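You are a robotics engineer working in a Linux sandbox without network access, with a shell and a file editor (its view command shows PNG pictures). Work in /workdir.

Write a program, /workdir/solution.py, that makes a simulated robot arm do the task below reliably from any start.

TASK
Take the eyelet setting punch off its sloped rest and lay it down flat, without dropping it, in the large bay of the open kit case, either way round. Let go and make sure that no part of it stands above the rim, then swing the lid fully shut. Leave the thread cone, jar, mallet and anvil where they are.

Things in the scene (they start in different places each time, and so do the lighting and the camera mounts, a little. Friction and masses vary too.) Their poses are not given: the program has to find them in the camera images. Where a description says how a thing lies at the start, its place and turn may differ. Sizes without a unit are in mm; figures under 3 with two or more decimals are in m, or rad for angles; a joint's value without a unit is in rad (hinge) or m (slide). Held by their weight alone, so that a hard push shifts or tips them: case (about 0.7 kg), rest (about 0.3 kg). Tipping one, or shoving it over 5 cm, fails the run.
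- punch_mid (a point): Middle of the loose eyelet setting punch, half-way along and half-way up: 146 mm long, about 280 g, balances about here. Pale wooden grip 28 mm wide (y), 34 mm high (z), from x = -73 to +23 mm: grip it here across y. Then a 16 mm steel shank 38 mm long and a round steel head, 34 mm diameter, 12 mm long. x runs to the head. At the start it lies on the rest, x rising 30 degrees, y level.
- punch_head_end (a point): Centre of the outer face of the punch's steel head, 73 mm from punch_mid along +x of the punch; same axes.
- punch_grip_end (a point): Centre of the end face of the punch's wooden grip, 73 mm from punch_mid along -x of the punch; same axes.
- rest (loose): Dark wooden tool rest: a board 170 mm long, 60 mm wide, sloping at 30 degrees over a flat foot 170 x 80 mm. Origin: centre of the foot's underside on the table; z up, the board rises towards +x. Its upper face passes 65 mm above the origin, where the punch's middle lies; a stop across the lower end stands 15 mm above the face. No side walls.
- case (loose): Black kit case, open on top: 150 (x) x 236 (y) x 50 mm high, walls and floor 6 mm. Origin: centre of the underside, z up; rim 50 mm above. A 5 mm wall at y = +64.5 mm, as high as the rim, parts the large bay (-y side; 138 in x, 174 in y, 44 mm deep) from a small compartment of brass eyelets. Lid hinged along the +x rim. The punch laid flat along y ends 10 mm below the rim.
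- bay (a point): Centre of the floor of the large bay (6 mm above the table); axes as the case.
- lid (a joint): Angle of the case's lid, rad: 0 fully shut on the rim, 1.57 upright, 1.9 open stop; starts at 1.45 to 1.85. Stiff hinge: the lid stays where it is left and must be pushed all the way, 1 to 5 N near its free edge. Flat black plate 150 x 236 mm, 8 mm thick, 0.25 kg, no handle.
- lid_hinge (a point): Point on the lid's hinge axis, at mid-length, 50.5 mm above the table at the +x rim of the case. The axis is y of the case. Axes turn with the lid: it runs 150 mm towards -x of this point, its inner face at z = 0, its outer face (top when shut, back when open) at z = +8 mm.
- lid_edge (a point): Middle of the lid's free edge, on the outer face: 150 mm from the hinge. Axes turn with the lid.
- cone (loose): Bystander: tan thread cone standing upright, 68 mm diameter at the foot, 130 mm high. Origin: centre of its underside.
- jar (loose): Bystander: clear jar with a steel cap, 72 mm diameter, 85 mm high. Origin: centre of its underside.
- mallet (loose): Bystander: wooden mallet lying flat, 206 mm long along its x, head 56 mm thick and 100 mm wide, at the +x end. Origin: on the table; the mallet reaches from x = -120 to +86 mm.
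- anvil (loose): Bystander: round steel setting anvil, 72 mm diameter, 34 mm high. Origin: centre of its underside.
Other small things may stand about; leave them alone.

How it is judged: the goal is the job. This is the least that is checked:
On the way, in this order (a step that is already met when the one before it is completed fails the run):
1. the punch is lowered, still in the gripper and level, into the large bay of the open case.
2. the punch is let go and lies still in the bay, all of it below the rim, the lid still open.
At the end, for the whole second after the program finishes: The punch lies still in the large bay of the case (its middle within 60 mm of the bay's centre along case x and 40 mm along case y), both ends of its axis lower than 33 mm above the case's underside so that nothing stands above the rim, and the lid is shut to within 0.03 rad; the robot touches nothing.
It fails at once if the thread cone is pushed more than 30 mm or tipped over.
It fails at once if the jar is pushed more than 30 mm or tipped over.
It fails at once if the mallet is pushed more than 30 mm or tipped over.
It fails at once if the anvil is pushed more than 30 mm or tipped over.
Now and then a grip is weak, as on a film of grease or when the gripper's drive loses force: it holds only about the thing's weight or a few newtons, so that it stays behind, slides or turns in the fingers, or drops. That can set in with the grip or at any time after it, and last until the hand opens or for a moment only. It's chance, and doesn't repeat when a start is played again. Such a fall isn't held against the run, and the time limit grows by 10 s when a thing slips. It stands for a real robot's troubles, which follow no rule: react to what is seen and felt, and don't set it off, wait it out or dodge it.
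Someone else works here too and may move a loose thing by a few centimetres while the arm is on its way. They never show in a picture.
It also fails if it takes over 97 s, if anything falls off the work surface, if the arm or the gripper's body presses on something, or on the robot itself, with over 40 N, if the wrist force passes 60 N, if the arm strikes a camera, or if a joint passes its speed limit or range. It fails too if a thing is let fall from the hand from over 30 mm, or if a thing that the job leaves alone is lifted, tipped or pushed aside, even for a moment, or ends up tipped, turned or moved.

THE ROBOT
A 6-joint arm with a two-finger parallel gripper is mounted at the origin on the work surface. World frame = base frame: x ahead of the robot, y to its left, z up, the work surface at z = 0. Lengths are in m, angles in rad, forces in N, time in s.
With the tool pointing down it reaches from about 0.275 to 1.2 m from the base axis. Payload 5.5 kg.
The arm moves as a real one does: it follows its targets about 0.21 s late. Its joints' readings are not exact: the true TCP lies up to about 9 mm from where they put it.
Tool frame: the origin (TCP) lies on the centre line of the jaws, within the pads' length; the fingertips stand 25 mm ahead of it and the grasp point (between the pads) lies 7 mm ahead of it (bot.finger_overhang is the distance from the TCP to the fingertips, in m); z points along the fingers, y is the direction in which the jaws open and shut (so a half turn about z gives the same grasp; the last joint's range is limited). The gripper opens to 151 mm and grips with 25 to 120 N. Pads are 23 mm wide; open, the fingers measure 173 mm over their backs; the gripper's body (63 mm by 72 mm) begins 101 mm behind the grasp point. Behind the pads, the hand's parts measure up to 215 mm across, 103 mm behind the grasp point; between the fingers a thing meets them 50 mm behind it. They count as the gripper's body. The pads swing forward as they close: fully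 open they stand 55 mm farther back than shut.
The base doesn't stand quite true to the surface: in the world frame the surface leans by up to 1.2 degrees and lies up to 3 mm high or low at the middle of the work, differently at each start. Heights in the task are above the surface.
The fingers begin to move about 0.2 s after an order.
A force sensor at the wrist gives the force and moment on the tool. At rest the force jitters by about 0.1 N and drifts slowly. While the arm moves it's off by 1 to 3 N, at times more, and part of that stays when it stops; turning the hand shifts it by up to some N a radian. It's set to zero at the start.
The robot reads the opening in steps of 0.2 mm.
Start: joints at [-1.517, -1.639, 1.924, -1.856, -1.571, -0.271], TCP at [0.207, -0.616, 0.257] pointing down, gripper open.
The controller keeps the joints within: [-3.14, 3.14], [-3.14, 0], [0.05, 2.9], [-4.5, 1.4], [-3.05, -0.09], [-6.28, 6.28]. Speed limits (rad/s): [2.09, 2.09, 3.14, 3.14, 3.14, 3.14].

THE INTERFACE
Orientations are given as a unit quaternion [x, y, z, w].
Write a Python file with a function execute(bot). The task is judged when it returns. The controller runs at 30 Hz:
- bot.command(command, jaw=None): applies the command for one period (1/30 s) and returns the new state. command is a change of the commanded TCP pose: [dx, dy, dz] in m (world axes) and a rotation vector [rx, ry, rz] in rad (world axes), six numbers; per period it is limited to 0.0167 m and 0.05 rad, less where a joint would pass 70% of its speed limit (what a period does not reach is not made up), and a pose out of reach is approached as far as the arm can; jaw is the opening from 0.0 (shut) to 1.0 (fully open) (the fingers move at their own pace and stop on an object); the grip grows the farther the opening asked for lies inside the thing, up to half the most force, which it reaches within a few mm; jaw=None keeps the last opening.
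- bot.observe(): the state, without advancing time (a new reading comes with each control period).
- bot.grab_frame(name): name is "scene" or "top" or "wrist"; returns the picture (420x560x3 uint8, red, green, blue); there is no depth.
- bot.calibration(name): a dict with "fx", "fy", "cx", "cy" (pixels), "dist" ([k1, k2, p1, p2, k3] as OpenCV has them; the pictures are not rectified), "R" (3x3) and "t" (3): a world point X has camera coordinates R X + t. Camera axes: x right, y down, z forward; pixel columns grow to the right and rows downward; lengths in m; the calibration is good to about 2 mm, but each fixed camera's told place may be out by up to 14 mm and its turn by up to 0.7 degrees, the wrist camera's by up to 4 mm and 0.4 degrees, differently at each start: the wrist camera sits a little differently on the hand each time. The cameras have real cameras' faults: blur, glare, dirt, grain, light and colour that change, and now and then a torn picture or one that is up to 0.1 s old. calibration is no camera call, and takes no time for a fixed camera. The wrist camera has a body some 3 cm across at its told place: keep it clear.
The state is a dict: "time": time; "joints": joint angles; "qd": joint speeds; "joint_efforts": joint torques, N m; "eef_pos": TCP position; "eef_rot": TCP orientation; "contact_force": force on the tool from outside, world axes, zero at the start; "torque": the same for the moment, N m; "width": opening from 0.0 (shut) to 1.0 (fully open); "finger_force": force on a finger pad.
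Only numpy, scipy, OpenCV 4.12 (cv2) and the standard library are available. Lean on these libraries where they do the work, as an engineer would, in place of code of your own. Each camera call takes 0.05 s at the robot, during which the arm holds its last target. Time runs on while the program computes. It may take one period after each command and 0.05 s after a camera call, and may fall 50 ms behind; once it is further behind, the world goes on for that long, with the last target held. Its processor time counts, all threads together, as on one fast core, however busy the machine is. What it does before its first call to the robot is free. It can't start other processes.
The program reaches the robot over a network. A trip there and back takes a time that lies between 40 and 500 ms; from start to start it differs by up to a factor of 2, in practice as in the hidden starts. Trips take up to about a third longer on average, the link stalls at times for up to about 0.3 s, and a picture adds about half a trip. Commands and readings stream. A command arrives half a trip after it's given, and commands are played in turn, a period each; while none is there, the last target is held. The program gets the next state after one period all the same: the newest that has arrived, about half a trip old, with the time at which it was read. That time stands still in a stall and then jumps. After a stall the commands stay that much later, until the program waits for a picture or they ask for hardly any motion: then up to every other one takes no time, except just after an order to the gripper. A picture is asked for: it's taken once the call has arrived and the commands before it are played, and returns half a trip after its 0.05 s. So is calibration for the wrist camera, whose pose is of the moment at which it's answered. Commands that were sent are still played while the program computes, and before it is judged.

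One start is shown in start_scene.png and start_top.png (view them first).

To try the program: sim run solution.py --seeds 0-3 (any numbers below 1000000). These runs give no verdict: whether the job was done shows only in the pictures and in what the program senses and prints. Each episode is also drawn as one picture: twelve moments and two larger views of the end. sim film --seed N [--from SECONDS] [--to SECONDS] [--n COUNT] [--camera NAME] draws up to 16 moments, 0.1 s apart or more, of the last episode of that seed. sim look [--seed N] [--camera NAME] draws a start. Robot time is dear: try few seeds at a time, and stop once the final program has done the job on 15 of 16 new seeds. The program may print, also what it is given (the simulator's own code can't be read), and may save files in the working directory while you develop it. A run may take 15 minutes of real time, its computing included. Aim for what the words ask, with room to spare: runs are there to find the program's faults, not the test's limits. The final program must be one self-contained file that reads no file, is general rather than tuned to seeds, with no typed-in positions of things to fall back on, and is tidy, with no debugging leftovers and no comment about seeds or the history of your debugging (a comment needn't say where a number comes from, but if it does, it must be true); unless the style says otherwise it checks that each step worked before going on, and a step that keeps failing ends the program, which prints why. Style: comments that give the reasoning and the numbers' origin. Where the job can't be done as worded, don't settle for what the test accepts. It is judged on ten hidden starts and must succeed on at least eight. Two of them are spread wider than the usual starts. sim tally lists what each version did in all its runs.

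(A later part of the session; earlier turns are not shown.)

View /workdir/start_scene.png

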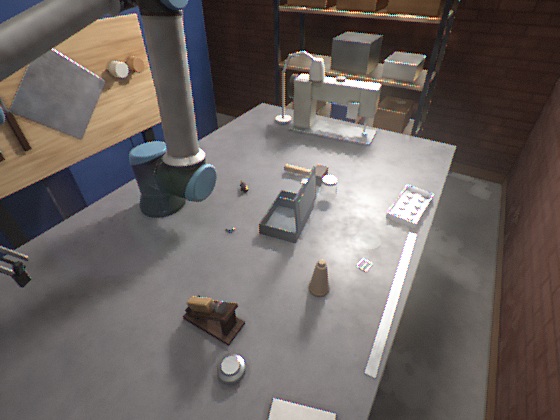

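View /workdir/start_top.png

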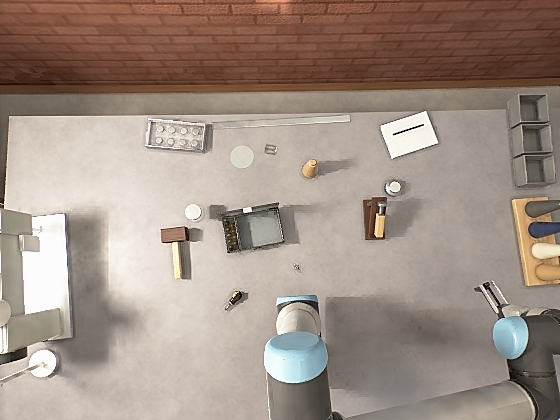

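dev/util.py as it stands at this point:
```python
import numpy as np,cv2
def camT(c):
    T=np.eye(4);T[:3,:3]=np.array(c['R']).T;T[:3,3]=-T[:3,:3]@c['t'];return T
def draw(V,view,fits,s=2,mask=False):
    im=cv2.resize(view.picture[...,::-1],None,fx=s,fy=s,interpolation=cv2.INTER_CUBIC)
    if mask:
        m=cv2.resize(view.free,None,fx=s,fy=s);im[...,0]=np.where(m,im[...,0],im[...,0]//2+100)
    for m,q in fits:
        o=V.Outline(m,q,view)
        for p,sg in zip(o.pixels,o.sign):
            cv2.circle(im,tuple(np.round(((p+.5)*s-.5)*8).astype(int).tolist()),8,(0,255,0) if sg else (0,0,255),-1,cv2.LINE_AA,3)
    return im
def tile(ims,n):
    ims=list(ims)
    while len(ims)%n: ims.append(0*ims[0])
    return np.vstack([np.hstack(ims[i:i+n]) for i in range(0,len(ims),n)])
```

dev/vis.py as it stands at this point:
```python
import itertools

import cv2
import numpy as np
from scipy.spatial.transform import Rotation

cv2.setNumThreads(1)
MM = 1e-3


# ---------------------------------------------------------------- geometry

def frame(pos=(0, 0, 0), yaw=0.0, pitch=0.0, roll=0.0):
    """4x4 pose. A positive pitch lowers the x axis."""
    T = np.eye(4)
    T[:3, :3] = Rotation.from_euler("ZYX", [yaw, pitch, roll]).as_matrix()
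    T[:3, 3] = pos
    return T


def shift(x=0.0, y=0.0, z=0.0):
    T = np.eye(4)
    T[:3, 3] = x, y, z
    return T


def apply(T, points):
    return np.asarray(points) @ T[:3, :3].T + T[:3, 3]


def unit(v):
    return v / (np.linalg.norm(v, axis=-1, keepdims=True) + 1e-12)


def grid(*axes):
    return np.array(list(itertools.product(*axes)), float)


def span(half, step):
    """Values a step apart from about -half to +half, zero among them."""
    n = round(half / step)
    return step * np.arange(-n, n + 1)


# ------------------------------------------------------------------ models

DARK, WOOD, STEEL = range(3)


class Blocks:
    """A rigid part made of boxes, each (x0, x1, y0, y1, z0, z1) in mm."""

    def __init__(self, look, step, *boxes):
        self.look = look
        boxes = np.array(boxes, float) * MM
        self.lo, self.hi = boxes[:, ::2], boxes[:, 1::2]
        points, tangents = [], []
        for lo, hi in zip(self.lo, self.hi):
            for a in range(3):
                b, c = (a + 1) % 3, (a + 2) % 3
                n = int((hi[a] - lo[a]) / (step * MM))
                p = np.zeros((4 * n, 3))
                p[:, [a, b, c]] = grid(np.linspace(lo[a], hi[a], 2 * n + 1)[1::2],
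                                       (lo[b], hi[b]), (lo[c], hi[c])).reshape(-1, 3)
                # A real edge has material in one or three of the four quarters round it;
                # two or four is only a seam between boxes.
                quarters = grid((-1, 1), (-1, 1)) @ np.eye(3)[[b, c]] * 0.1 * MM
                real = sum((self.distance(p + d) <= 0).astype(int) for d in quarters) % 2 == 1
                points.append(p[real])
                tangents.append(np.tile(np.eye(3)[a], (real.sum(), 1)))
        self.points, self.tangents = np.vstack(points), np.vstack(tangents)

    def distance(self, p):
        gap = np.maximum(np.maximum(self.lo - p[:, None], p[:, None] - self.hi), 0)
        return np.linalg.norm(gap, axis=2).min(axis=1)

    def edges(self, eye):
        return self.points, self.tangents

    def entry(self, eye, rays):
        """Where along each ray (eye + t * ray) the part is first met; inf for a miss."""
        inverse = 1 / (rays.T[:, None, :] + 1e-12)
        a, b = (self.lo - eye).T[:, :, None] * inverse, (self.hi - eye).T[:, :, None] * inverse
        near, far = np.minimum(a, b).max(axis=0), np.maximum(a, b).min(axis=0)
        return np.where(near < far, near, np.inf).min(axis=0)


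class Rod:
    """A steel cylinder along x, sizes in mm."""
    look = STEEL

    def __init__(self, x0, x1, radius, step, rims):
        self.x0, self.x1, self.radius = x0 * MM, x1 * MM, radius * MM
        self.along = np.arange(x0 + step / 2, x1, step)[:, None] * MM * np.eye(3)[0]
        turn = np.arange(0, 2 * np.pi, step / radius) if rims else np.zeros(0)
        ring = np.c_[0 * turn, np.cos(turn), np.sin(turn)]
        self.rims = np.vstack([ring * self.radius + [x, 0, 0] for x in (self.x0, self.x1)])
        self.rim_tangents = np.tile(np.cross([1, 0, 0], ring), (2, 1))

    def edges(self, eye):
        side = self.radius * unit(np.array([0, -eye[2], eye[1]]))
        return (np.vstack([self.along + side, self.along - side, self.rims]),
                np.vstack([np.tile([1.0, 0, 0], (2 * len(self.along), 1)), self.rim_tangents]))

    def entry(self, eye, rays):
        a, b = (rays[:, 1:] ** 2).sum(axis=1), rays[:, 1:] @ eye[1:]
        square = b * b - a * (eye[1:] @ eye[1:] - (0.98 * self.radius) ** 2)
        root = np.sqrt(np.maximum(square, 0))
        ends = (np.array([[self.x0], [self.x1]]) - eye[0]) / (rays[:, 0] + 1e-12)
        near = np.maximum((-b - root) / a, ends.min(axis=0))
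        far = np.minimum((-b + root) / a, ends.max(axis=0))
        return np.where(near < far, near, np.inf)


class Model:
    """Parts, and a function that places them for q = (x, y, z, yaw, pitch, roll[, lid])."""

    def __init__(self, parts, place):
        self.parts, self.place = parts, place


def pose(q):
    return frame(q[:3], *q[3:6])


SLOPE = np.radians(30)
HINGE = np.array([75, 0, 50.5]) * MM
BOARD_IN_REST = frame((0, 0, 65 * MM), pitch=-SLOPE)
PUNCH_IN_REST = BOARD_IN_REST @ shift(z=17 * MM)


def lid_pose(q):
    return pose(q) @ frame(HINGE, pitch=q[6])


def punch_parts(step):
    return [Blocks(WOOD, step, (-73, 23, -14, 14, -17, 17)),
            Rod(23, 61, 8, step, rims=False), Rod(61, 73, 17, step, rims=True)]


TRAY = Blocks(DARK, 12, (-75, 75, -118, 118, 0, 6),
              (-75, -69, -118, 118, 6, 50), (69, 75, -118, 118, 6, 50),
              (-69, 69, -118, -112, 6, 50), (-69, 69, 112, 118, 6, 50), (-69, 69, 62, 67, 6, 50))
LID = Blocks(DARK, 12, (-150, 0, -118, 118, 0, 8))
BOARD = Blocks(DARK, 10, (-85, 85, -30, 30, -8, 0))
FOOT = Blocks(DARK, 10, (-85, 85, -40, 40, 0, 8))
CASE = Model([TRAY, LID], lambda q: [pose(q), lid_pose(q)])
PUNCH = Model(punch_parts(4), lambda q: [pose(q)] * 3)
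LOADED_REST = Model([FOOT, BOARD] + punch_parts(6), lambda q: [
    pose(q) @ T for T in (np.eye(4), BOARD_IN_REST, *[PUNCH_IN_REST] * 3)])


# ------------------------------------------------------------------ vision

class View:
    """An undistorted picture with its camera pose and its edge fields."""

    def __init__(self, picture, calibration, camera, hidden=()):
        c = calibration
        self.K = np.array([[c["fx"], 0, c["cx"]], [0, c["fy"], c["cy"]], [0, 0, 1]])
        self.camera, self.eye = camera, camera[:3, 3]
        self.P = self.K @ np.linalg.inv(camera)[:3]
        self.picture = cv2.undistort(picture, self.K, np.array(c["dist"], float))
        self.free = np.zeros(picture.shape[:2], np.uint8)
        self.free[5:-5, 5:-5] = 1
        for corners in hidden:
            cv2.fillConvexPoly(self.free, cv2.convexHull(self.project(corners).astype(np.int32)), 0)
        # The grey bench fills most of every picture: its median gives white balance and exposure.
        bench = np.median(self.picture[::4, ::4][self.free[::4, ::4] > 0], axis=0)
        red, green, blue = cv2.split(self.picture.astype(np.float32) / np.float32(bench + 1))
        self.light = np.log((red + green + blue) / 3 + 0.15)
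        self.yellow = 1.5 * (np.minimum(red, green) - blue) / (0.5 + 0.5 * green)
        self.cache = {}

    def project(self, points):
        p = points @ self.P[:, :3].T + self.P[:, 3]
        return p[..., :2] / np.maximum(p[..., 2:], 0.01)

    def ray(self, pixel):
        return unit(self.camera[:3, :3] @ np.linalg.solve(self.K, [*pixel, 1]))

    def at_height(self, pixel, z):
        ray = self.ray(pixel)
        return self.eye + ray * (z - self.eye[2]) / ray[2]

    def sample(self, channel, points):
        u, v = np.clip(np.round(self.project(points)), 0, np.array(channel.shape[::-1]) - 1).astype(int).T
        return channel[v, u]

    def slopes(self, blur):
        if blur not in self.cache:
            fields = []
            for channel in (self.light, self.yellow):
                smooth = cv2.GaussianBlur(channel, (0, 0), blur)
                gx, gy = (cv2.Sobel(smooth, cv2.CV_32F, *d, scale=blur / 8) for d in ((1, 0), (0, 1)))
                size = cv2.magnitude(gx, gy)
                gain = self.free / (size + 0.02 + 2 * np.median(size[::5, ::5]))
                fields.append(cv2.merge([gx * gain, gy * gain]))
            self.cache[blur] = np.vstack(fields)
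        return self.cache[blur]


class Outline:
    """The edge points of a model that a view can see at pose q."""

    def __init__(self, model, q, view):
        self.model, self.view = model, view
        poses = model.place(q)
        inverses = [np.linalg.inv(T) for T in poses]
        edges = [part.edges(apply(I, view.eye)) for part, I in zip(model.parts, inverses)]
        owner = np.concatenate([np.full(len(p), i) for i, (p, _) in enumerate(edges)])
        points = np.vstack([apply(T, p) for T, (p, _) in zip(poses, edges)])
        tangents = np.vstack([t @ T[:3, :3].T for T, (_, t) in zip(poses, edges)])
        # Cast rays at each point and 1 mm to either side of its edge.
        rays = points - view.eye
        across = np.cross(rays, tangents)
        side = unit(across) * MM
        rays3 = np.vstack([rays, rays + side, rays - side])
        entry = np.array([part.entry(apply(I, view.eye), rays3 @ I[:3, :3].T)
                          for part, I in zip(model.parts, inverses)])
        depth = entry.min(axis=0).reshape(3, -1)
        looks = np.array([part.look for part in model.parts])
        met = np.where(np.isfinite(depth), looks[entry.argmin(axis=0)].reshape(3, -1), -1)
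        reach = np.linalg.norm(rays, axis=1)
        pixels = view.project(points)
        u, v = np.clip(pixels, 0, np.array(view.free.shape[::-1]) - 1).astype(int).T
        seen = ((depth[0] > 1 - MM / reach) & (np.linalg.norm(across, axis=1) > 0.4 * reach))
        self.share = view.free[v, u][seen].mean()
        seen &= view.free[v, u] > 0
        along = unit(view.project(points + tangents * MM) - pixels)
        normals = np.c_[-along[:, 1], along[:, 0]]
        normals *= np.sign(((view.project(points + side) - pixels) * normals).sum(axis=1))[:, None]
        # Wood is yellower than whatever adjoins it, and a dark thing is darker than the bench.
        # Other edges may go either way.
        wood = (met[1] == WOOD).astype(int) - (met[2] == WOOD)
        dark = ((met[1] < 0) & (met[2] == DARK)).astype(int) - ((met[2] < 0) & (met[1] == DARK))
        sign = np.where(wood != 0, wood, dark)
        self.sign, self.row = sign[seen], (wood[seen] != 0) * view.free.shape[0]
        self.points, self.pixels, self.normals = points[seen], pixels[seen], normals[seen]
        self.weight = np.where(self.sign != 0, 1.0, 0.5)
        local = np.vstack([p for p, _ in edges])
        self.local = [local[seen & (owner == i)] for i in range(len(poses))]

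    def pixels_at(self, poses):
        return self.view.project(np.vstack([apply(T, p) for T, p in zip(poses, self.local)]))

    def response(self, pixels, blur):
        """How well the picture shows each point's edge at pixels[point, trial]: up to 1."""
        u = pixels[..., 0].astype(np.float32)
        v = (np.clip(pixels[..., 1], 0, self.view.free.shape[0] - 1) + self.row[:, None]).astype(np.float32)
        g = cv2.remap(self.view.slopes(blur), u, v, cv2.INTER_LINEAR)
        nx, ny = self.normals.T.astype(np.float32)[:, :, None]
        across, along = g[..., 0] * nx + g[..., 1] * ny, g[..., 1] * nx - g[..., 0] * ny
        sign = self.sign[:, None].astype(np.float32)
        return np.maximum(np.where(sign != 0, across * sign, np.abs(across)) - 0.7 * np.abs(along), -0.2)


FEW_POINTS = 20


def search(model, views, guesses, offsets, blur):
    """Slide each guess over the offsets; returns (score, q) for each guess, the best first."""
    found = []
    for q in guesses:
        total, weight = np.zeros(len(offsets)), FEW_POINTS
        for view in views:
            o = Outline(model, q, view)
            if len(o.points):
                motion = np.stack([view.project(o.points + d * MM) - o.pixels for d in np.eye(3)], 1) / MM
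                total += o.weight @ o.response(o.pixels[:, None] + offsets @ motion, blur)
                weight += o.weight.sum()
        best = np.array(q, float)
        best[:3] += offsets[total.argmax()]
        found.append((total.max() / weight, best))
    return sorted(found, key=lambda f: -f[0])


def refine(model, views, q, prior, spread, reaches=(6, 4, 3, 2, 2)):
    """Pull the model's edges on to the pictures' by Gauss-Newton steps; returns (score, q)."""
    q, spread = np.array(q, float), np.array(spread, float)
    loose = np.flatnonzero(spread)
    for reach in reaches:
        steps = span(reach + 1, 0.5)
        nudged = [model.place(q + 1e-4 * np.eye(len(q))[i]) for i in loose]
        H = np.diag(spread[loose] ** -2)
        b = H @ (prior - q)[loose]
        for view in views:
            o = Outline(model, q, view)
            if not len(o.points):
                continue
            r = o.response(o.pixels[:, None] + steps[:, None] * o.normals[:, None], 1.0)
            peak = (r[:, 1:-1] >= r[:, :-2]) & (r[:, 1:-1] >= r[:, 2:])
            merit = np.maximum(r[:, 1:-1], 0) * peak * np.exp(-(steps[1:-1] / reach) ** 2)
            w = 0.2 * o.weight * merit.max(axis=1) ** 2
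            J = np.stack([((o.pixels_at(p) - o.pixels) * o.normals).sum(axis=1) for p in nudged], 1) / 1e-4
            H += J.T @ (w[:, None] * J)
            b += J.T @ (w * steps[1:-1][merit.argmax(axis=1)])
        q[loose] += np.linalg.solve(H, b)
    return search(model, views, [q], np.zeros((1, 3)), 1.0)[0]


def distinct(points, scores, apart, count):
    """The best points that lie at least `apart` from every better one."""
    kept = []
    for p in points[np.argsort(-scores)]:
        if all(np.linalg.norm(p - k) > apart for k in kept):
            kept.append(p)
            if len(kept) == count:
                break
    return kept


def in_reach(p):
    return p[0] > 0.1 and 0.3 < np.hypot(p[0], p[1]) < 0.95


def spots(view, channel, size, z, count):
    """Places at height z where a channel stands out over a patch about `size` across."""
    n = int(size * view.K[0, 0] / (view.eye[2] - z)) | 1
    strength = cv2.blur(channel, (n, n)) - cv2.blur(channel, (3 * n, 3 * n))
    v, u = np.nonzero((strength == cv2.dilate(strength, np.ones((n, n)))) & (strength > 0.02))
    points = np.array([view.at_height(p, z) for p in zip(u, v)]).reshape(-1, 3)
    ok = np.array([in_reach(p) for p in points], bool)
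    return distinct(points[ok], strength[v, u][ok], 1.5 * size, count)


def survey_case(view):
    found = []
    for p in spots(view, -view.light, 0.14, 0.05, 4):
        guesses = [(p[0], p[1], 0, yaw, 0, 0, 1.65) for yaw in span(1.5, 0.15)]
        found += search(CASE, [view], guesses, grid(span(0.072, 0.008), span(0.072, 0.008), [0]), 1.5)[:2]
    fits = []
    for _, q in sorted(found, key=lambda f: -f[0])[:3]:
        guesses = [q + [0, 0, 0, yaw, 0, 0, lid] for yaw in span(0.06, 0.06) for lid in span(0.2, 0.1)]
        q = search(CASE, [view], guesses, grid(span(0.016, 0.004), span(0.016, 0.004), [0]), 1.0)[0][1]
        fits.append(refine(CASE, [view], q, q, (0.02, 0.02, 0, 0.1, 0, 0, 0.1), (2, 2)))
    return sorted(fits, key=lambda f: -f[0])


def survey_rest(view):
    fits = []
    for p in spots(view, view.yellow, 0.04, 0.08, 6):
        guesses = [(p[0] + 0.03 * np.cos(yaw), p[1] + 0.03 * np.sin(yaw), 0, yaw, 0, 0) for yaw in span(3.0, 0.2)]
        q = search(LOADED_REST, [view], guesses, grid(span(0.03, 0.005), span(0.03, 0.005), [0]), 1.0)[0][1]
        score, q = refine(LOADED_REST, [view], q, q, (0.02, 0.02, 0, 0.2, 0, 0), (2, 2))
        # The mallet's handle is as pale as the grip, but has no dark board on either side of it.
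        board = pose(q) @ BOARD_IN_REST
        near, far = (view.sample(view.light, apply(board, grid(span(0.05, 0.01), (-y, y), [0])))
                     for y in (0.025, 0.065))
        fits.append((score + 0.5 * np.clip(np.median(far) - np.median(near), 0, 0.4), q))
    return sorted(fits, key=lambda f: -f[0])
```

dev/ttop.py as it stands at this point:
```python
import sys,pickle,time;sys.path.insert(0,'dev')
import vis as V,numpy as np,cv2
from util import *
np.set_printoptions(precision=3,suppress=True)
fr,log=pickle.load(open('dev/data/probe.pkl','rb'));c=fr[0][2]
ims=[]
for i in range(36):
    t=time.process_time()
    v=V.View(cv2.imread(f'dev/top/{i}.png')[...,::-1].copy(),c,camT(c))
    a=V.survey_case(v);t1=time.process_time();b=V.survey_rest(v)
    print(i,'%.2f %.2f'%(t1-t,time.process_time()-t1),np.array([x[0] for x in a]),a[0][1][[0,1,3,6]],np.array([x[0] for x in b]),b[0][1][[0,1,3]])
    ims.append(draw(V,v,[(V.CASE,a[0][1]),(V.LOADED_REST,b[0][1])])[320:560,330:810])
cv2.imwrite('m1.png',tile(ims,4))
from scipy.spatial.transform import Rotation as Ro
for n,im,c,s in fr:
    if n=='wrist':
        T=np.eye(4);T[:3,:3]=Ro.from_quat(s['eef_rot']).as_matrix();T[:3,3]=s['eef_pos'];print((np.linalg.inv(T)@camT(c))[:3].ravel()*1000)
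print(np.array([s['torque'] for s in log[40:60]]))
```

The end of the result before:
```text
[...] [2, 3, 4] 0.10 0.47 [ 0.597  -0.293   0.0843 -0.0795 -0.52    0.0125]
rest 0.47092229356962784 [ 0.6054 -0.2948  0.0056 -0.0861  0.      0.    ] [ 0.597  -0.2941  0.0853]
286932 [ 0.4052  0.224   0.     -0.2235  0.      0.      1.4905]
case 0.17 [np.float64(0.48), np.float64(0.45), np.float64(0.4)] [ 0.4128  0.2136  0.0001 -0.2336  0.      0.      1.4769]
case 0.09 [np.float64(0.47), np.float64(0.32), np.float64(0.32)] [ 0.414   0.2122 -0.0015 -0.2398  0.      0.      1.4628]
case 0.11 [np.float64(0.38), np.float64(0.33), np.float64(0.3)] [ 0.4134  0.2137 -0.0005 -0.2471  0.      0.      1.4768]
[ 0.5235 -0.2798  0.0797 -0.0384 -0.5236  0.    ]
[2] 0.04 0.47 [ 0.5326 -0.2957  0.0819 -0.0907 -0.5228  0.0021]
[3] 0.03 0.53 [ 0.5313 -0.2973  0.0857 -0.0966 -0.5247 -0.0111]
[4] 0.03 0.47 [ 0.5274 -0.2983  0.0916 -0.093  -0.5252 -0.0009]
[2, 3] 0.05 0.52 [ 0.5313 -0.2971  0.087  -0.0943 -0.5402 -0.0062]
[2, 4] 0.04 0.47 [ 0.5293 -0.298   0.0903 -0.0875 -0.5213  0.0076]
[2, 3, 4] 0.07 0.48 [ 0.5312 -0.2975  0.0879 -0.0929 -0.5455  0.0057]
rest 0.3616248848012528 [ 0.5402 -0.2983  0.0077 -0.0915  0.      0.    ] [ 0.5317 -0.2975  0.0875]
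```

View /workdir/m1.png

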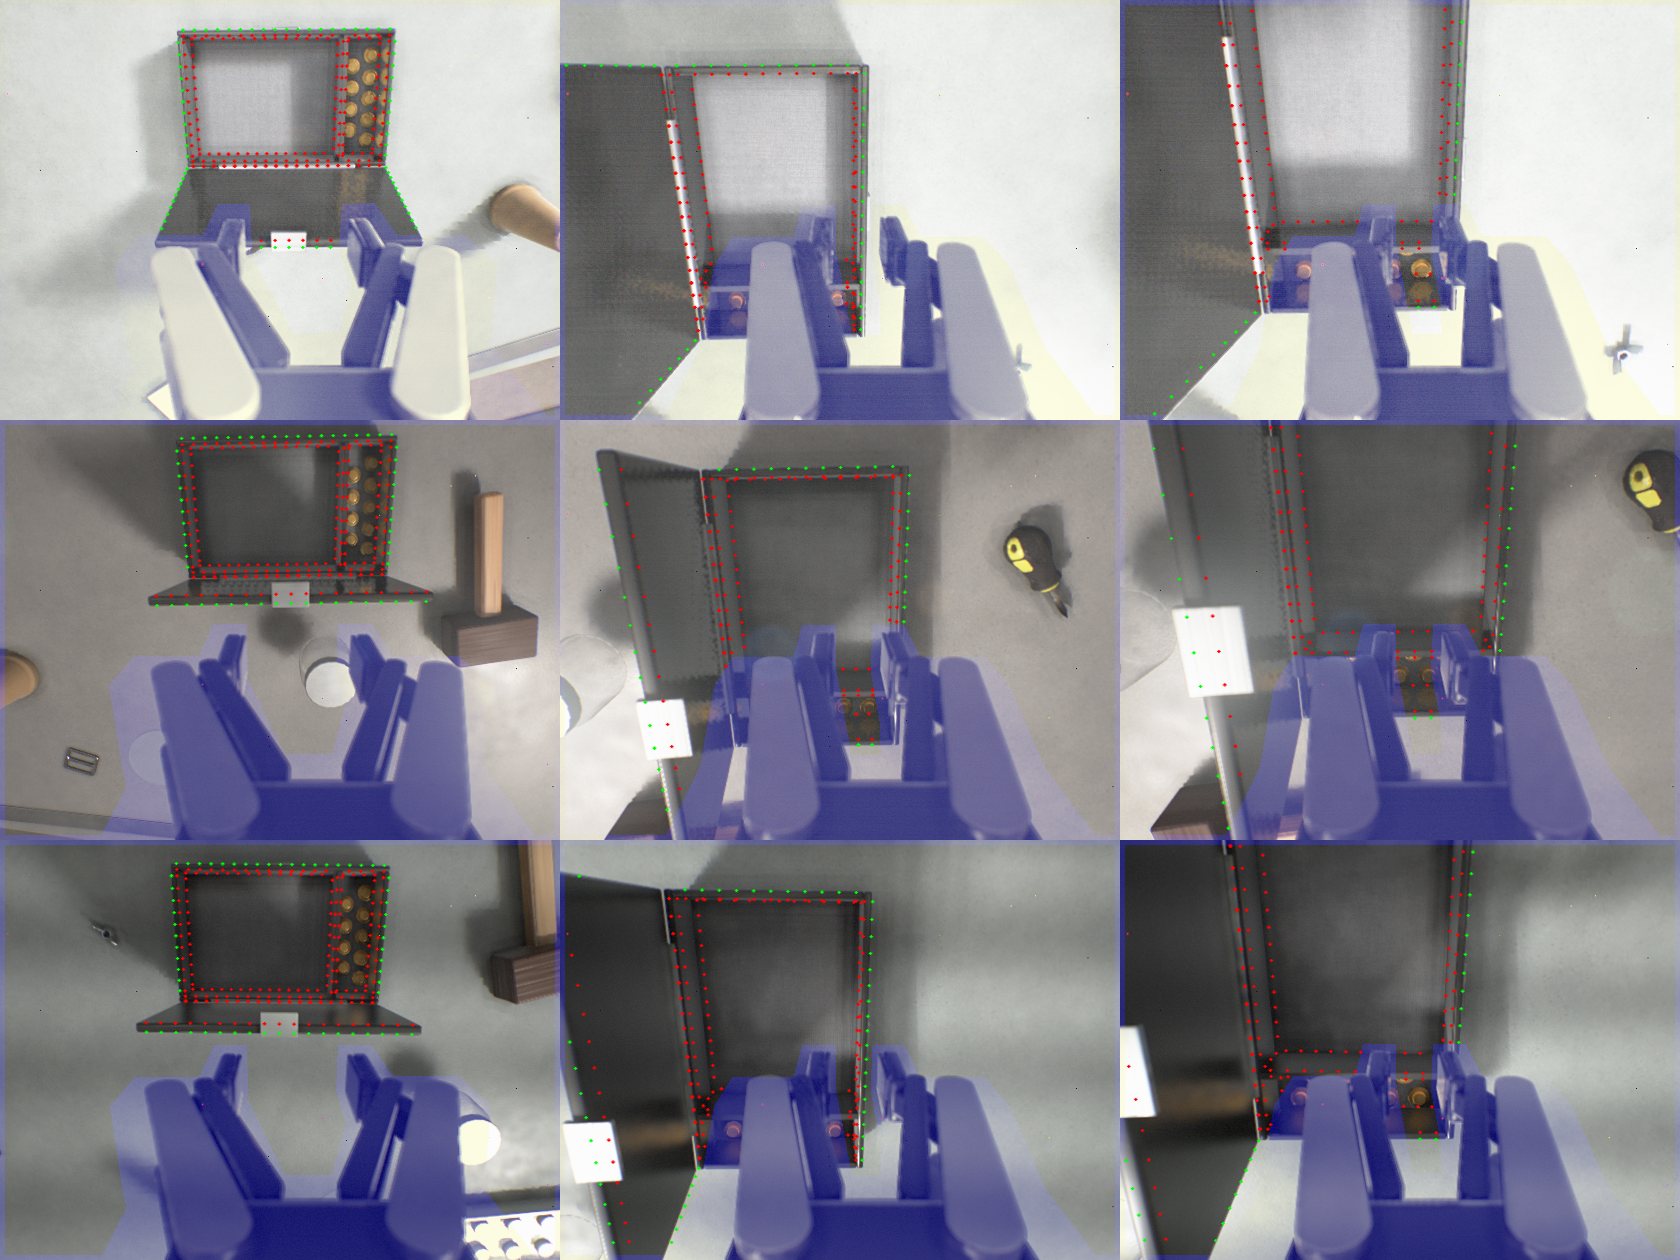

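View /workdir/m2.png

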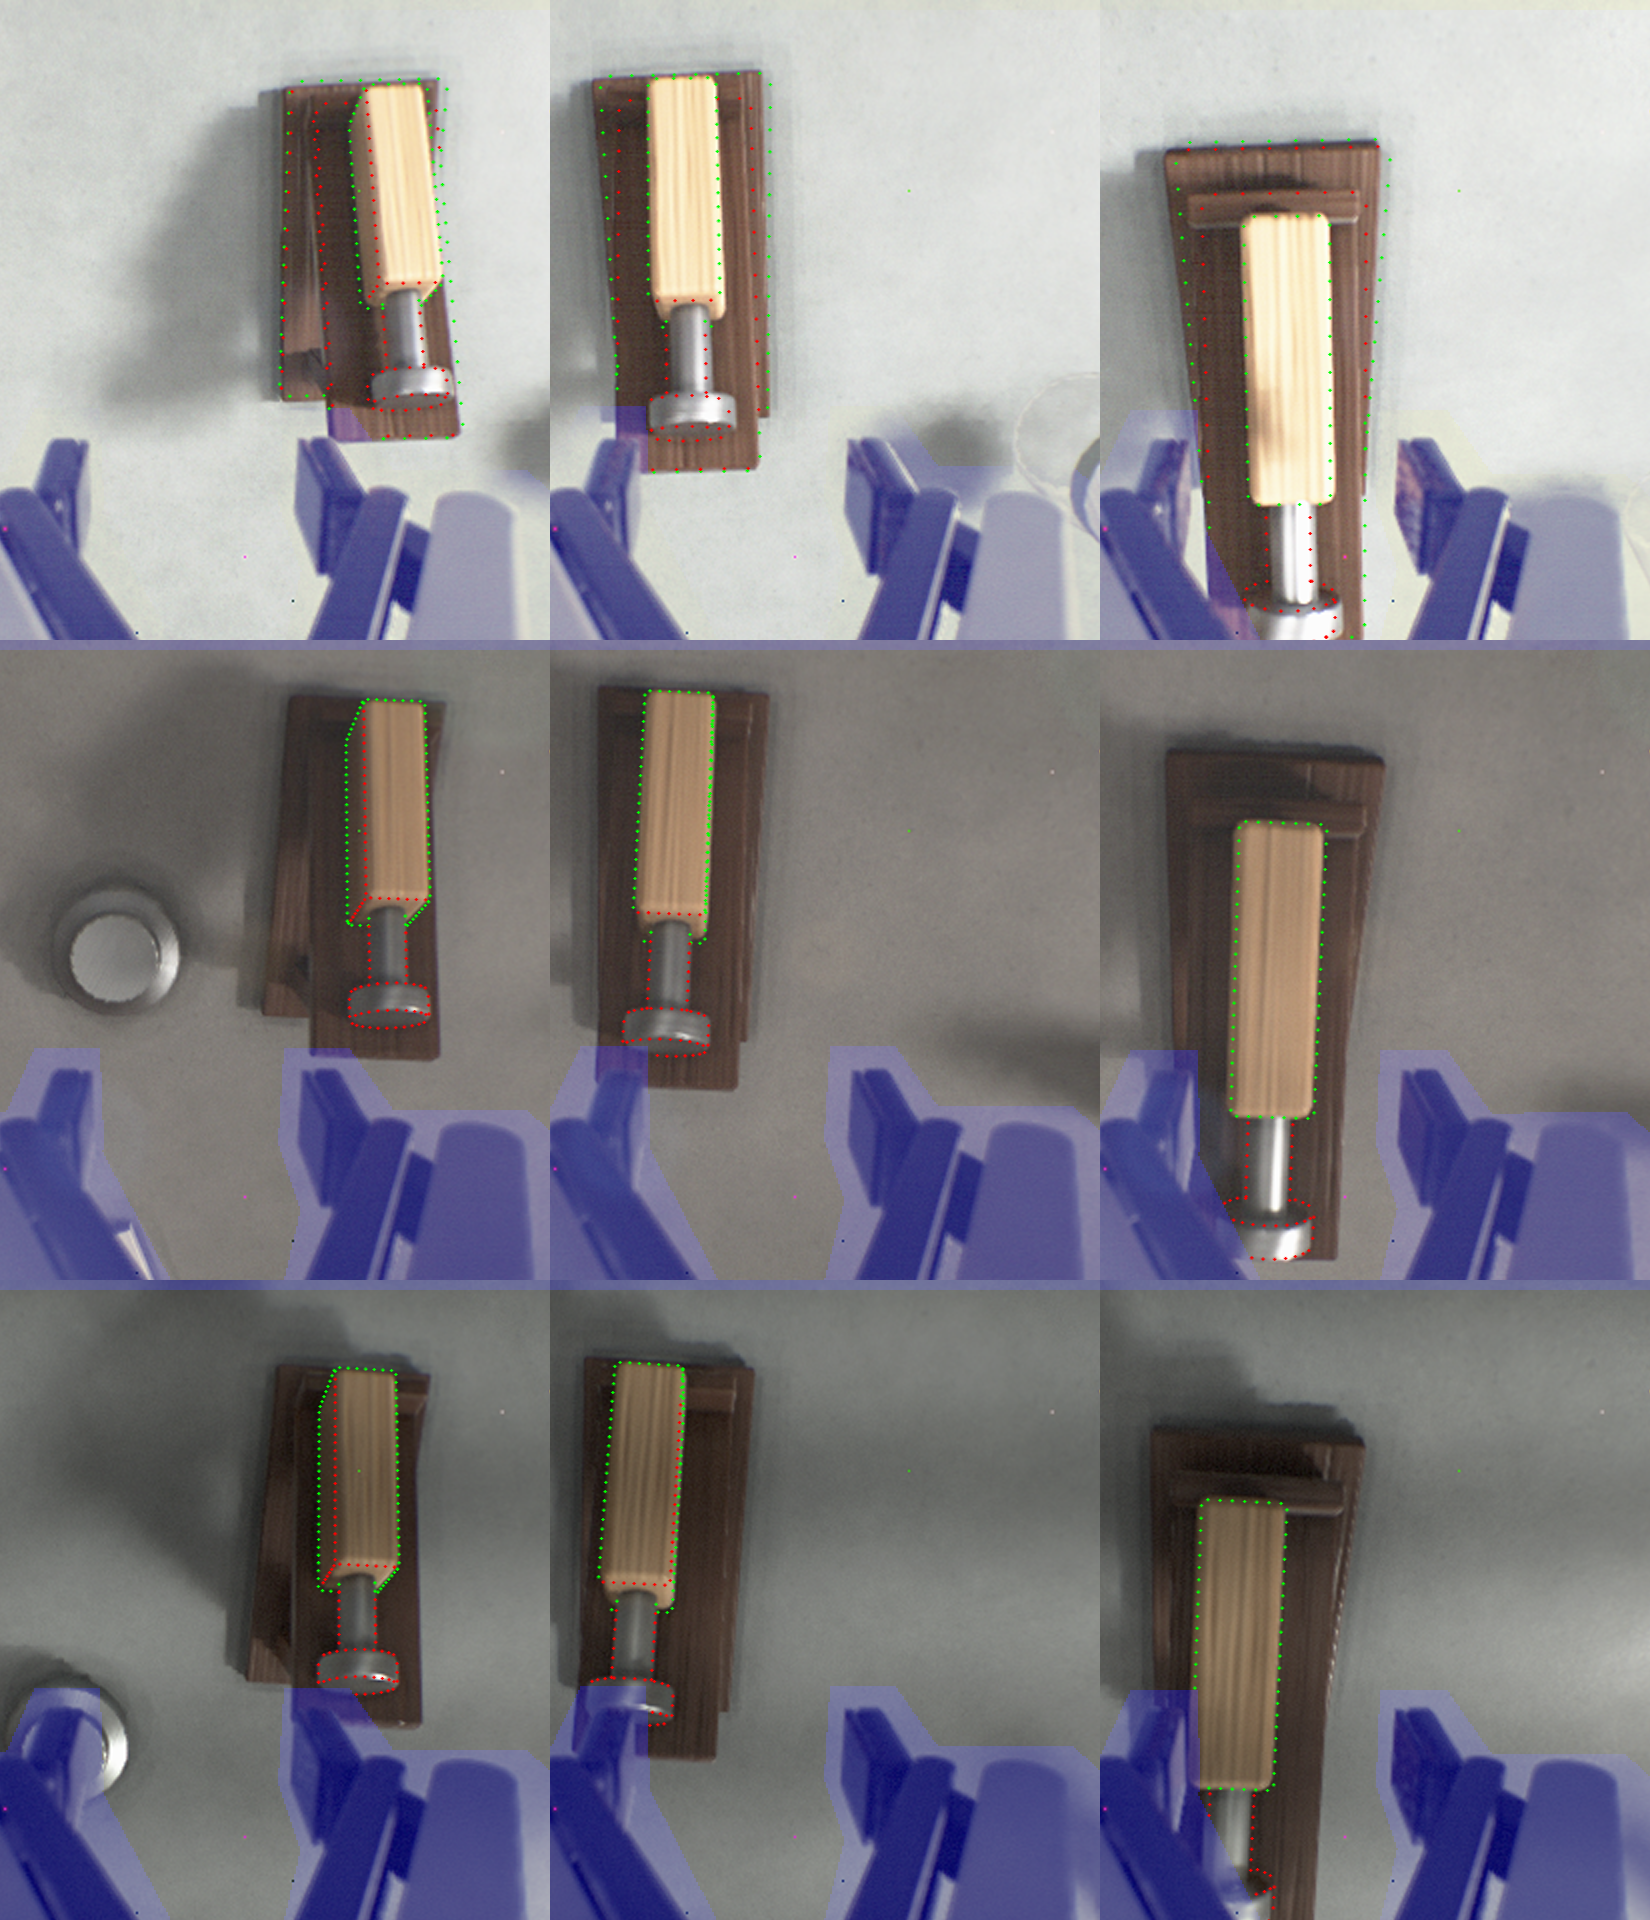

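```bash
cd /workdir; python3 - <<'E'
s=open('dev/vis.py').read()
a=s.index('        # Wood is yellower');b=s.index('    def response')
s=s[:a]+'''        # A dark thing is darker than the bench or the wood beside it; other edges may go either
        # way. The wood's outline counts a second time, as a step in yellowness.
        pale = (met < 0) | (met == WOOD)
        light = (pale[1] & (met[2] == DARK)).astype(int) - (pale[2] & (met[1] == DARK))
        yellow = (met[1] == WOOD).astype(int) - (met[2] == WOOD)
        by_light, by_yellow = np.flatnonzero(seen), np.flatnonzero(seen & (yellow != 0))
        use = np.r_[by_light, by_yellow]
        self.sign = np.r_[light[by_light], yellow[by_yellow]]
        self.row = np.repeat([0, view.free.shape[0]], [len(by_light), len(by_yellow)])
        self.weight = np.where(self.sign != 0, 1.0, 0.5)
        self.points, self.pixels, self.normals = points[use], pixels[use], normals[use]
        self.owner, self.local = owner[use], np.vstack([p for p, _ in edges])[use]

    def pixels_at(self, poses):
        T = np.array(poses)[self.owner]
        return self.view.project(np.einsum("nij,nj->ni", T[:, :3, :3], self.local) + T[:, :3, 3])

'''+s[b:]
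open('dev/vis.py','w').write(s)
E
export OMP_NUM_THREADS=1; python3 dev/tw.py 287121 307019 286932 | grep -v case
cat > dev/trest.py <<'E'
import sys,pickle,time;sys.path.insert(0,'dev')
import vis as V,numpy as np,cv2
from util import *
np.set_printoptions(precision=3,suppress=True)
fr,log=pickle.load(open('dev/data/probe.pkl','rb'));c=fr[0][2]
ims=[]
for i in range(36):
    v=V.View(cv2.imread(f'dev/top/{i}.png')[...,::-1].copy(),c,camT(c))
    b=V.survey_rest(v)
    print(i,np.array([x[0] for x in b]),[x[1][[0,1,3]] for x in b[:2]])
    if i in(2,6,29,34): ims.append(draw(V,v,[(V.LOADED_REST,x[1]) for x in b],4)[600:1200,600:1500]); print(np.array(V.spots(v,v.yellow,.04,.08,6)))
cv2.imwrite('m1.png',tile(ims,2))
E
python3 dev/trest.py
```

View /workdir/m1.png

```text
287121 [ 0.5208 -0.263   0.     -0.3517  0.      0.      1.8321]
[ 0.5423  0.1907  0.0797  0.0471 -0.5236  0.    ]
[2] 0.10 0.48 [ 0.5494  0.1946  0.0792  0.0851 -0.5099  0.0069]
[3] 0.08 0.45 [ 0.5478  0.1929  0.0868  0.0808 -0.5344 -0.0012]
[4] 0.08 0.39 [ 0.5458  0.1924  0.0908  0.0835 -0.5213 -0.0003]
[2, 3] 0.11 0.48 [ 0.5485  0.1933  0.0832  0.0802 -0.5153  0.0184]
[2, 4] 0.12 0.42 [ 0.5488  0.1929  0.0845  0.0847 -0.5143  0.0148]
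[2, 3, 4] 0.19 0.44 [ 0.5485  0.1931  0.0843  0.08   -0.517   0.0196]
rest 0.3996728586781057 [0.5572 0.1933 0.0063 0.0741 0.     0.    ] [0.5488 0.1926 0.086 ]
307019 [0.4441 0.3524 0.     0.1695 0.     0.     1.5488]
[ 0.6003 -0.2865  0.0797 -0.0643 -0.5236  0.    ]
[2] 0.07 0.49 [ 0.5975 -0.2917  0.0798 -0.0753 -0.5119  0.0076]
[3] 0.06 0.53 [ 0.5969 -0.2923  0.0861 -0.081  -0.5269 -0.0021]
[4] 0.05 0.54 [ 0.5952 -0.2944  0.087  -0.0771 -0.5225 -0.0002]
[2, 3] 0.08 0.56 [ 0.5974 -0.2921  0.0811 -0.079  -0.5035  0.0117]
[2, 4] 0.07 0.48 [ 0.5953 -0.2941  0.087  -0.0752 -0.515   0.0106]
[2, 3, 4] 0.13 0.50 [ 0.5974 -0.2923  0.0814 -0.0809 -0.505   0.013 ]
rest 0.4983858788160599 [ 0.6058 -0.2941  0.0032 -0.0894  0.      0.    ] [ 0.5974 -0.2933  0.0829]
286932 [ 0.4052  0.224   0.     -0.2235  0.      0.      1.4905]
[ 0.5236 -0.2795  0.0797 -0.0465 -0.5236  0.    ]
[2] 0.07 0.53 [ 0.5327 -0.2954  0.0804 -0.0893 -0.5232  0.0009]
[3] 0.07 0.58 [ 0.5312 -0.297   0.0866 -0.0987 -0.5304 -0.0096]
[4] 0.06 0.53 [ 0.5277 -0.2982  0.0914 -0.0931 -0.5247 -0.0012]
[2, 3] 0.10 0.57 [ 0.5315 -0.2971  0.0865 -0.0972 -0.5437  0.0012]
[2, 4] 0.08 0.52 [ 0.5298 -0.2979  0.0898 -0.0883 -0.5303  0.0138]
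[2, 3, 4] 0.16 0.54 [ 0.5313 -0.2974  0.0875 -0.0952 -0.55    0.0128]
rest 0.4400688482233931 [ 0.5405 -0.2981  0.0067 -0.0947  0.      0.    ] [ 0.532  -0.2973  0.0864]
0 [0.573 0.436 0.221 0.213 0.171 0.144] [array([0.551, 0.191, 0.047]), array([ 0.564, -0.186, -0.226])]
1 [0.754 0.502 0.403 0.293 0.212 0.11 ] [array([ 0.555, -0.131,  0.352]), array([0.363, 0.477, 0.564])]
2 [0.63  0.545 0.29  0.173 0.112 0.074] [array([ 0.618,  0.232, -0.43 ]), array([0.405, 0.464, 0.196])]
[[ 0.727 -0.057  0.08 ]
 [ 0.355  0.447  0.08 ]
 [ 0.565  0.248  0.08 ]
 [ 0.106 -0.933  0.08 ]
 [ 0.196 -0.828  0.08 ]
 [ 0.497 -0.124  0.08 ]]
3 [0.78  0.566 0.423 0.418 0.179 0.136] [array([ 0.538, -0.169, -0.371]), array([0.466, 0.443, 0.459])]
4 [0.665 0.626 0.499 0.461 0.213 0.16 ] [array([ 0.603,  0.207, -0.183]), array([ 0.599,  0.208, -0.2  ])]
5 [0.735 0.432 0.391 0.214 0.199 0.115] [array([ 0.464, -0.214, -0.233]), array([ 0.36 ,  0.474, -0.014])]
6 [0.481 0.416 0.379 0.325 0.198 0.167] [array([ 0.557,  0.338, -0.145]), array([0.382, 0.429, 0.434])]
[[ 0.773  0.     0.08 ]
 [ 0.269 -0.9    0.08 ]
 [ 0.143 -0.801  0.08 ]
 [ 0.552  0.341  0.08 ]
 [ 0.347  0.407  0.08 ]
 [ 0.128 -0.866  0.08 ]]
7 [0.691 0.549 0.536 0.502 0.491 0.207] [array([ 0.543, -0.273,  0.04 ]), array([0.336, 0.499, 0.015])]
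8 [0.758 0.544 0.232 0.197 0.171 0.147] [array([0.544, 0.24 , 0.243]), array([ 0.364,  0.488, -0.179])]
9 [0.616 0.397 0.306 0.285 0.214 0.116] [array([ 0.583, -0.306, -0.068]), array([0.436, 0.414, 0.19 ])]
10 [0.755 0.494 0.494 0.255 0.153 0.114] [array([0.584, 0.221, 0.211]), array([ 0.489, -0.184, -0.162])]
11 [0.624 0.124 0.122 0.112 0.099 0.078] [array([ 0.48 ,  0.129, -0.269]), array([0.73 , 0.027, 2.593])]
12 [0.653 0.502 0.448 0.434 0.274 0.21 ] [array([ 0.546, -0.307, -0.156]), array([ 0.431,  0.493, -0.158])]
13 [0.692 0.427 0.397 0.118 0.114 0.096] [array([ 0.563, -0.298, -0.355]), array([ 0.387,  0.436, -2.612])]
14 [0.684 0.469 0.393 0.344 0.23  0.168] [array([ 0.475, -0.173, -0.024]), array([ 0.383,  0.18 , -2.81 ])]
15 [0.676 0.464 0.322 0.186 0.124 0.117] [array([ 0.447,  0.142, -0.404]), array([ 0.493, -0.18 , -0.207])]
16 [0.67  0.49  0.46  0.413 0.185 0.1  ] [array([ 0.591, -0.126,  0.626]), array([ 0.419,  0.446, -0.366])]
17 [0.627 0.482 0.224 0.204 0.168 0.135] [array([0.526, 0.231, 0.02 ]), array([ 0.489, -0.111, -0.015])]
18 [0.657 0.372 0.369 0.319 0.114 0.076] [array([ 0.597, -0.228,  0.175]), array([0.345, 0.438, 0.203])]
19 [0.715 0.477 0.468 0.179 0.154 0.123] [array([ 0.555, -0.158,  0.21 ]), array([0.336, 0.481, 0.189])]
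20 [0.707 0.491 0.481 0.23  0.206 0.15 ] [array([ 0.513, -0.151,  0.725]), array([0.348, 0.46 , 0.372])]
21 [0.666 0.429 0.427 0.267 0.225 0.158] [array([ 0.56 ,  0.221, -0.604]), array([ 0.495, -0.073, -0.215])]
22 [0.613 0.55  0.536 0.342 0.311 0.302] [array([ 0.59 , -0.18 ,  0.368]), array([ 0.388,  0.44 , -2.428])]
23 [0.666 0.471 0.461 0.447 0.193 0.13 ] [array([ 0.457,  0.124, -0.348]), array([ 0.605, -0.159, -0.186])]
24 [0.716 0.465 0.454 0.227 0.192 0.143] [array([ 0.41 , -0.287, -0.266]), array([ 0.388,  0.49 , -0.413])]
25 [0.639 0.425 0.173 0.125 0.124 0.07 ] [array([ 0.541,  0.067, -0.357]), array([ 0.375,  0.453, -0.009])]
26 [0.807 0.479 0.475 0.196 0.122 0.121] [array([ 0.586,  0.28 , -0.013]), array([0.427, 0.466, 0.388])]
27 [0.721 0.494 0.376 0.291 0.146 0.117] [array([ 0.61 , -0.298, -0.629]), array([0.38, 0.46, 0.39])]
28 [0.659 0.509 0.384 0.225 0.217 0.106] [array([0.564, 0.198, 0.656]), array([0.379, 0.478, 0.171])]
29 [0.632 0.571 0.413 0.21  0.195 0.118] [array([ 0.473,  0.276, -0.156]), array([0.315, 0.414, 0.358])]
[[ 0.765  0.037  0.08 ]
 [ 0.451  0.286  0.08 ]
 [ 0.269  0.389  0.08 ]
 [ 0.185 -0.851  0.08 ]
 [ 0.243  0.234  0.08 ]
 [ 0.462 -0.231  0.08 ]]
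30 [0.701 0.487 0.455 0.316 0.204 0.147] [array([ 0.508,  0.15 , -0.653]), array([ 0.424,  0.404, -2.611])]
31 [0.647 0.555 0.38  0.299 0.295 0.133] [array([ 0.574, -0.215, -0.042]), array([0.348, 0.414, 0.21 ])]
32 [0.694 0.53  0.466 0.23  0.197 0.122] [array([ 0.511, -0.221,  0.586]), array([ 0.537,  0.234, -0.143])]
33 [0.649 0.511 0.273 0.203 0.195 0.12 ] [array([ 0.515, -0.168,  0.259]), array([ 0.653,  0.318, -0.21 ])]
34 [0.515 0.352 0.295 0.283 0.208 0.107] [array([0.312, 0.399, 0.219]), array([ 0.445, -0.159, -2.962])]
[[ 0.719 -0.024  0.08 ]
 [ 0.386 -0.15   0.08 ]
 [ 0.247  0.214  0.08 ]
 [ 0.134  0.877  0.08 ]
 [ 0.273  0.377  0.08 ]
 [ 0.489 -0.14   0.08 ]]
35 [0.704 0.504 0.435 0.349 0.209 0.14 ] [array([ 0.473, -0.314, -0.182]), array([0.36 , 0.451, 0.595])]
```

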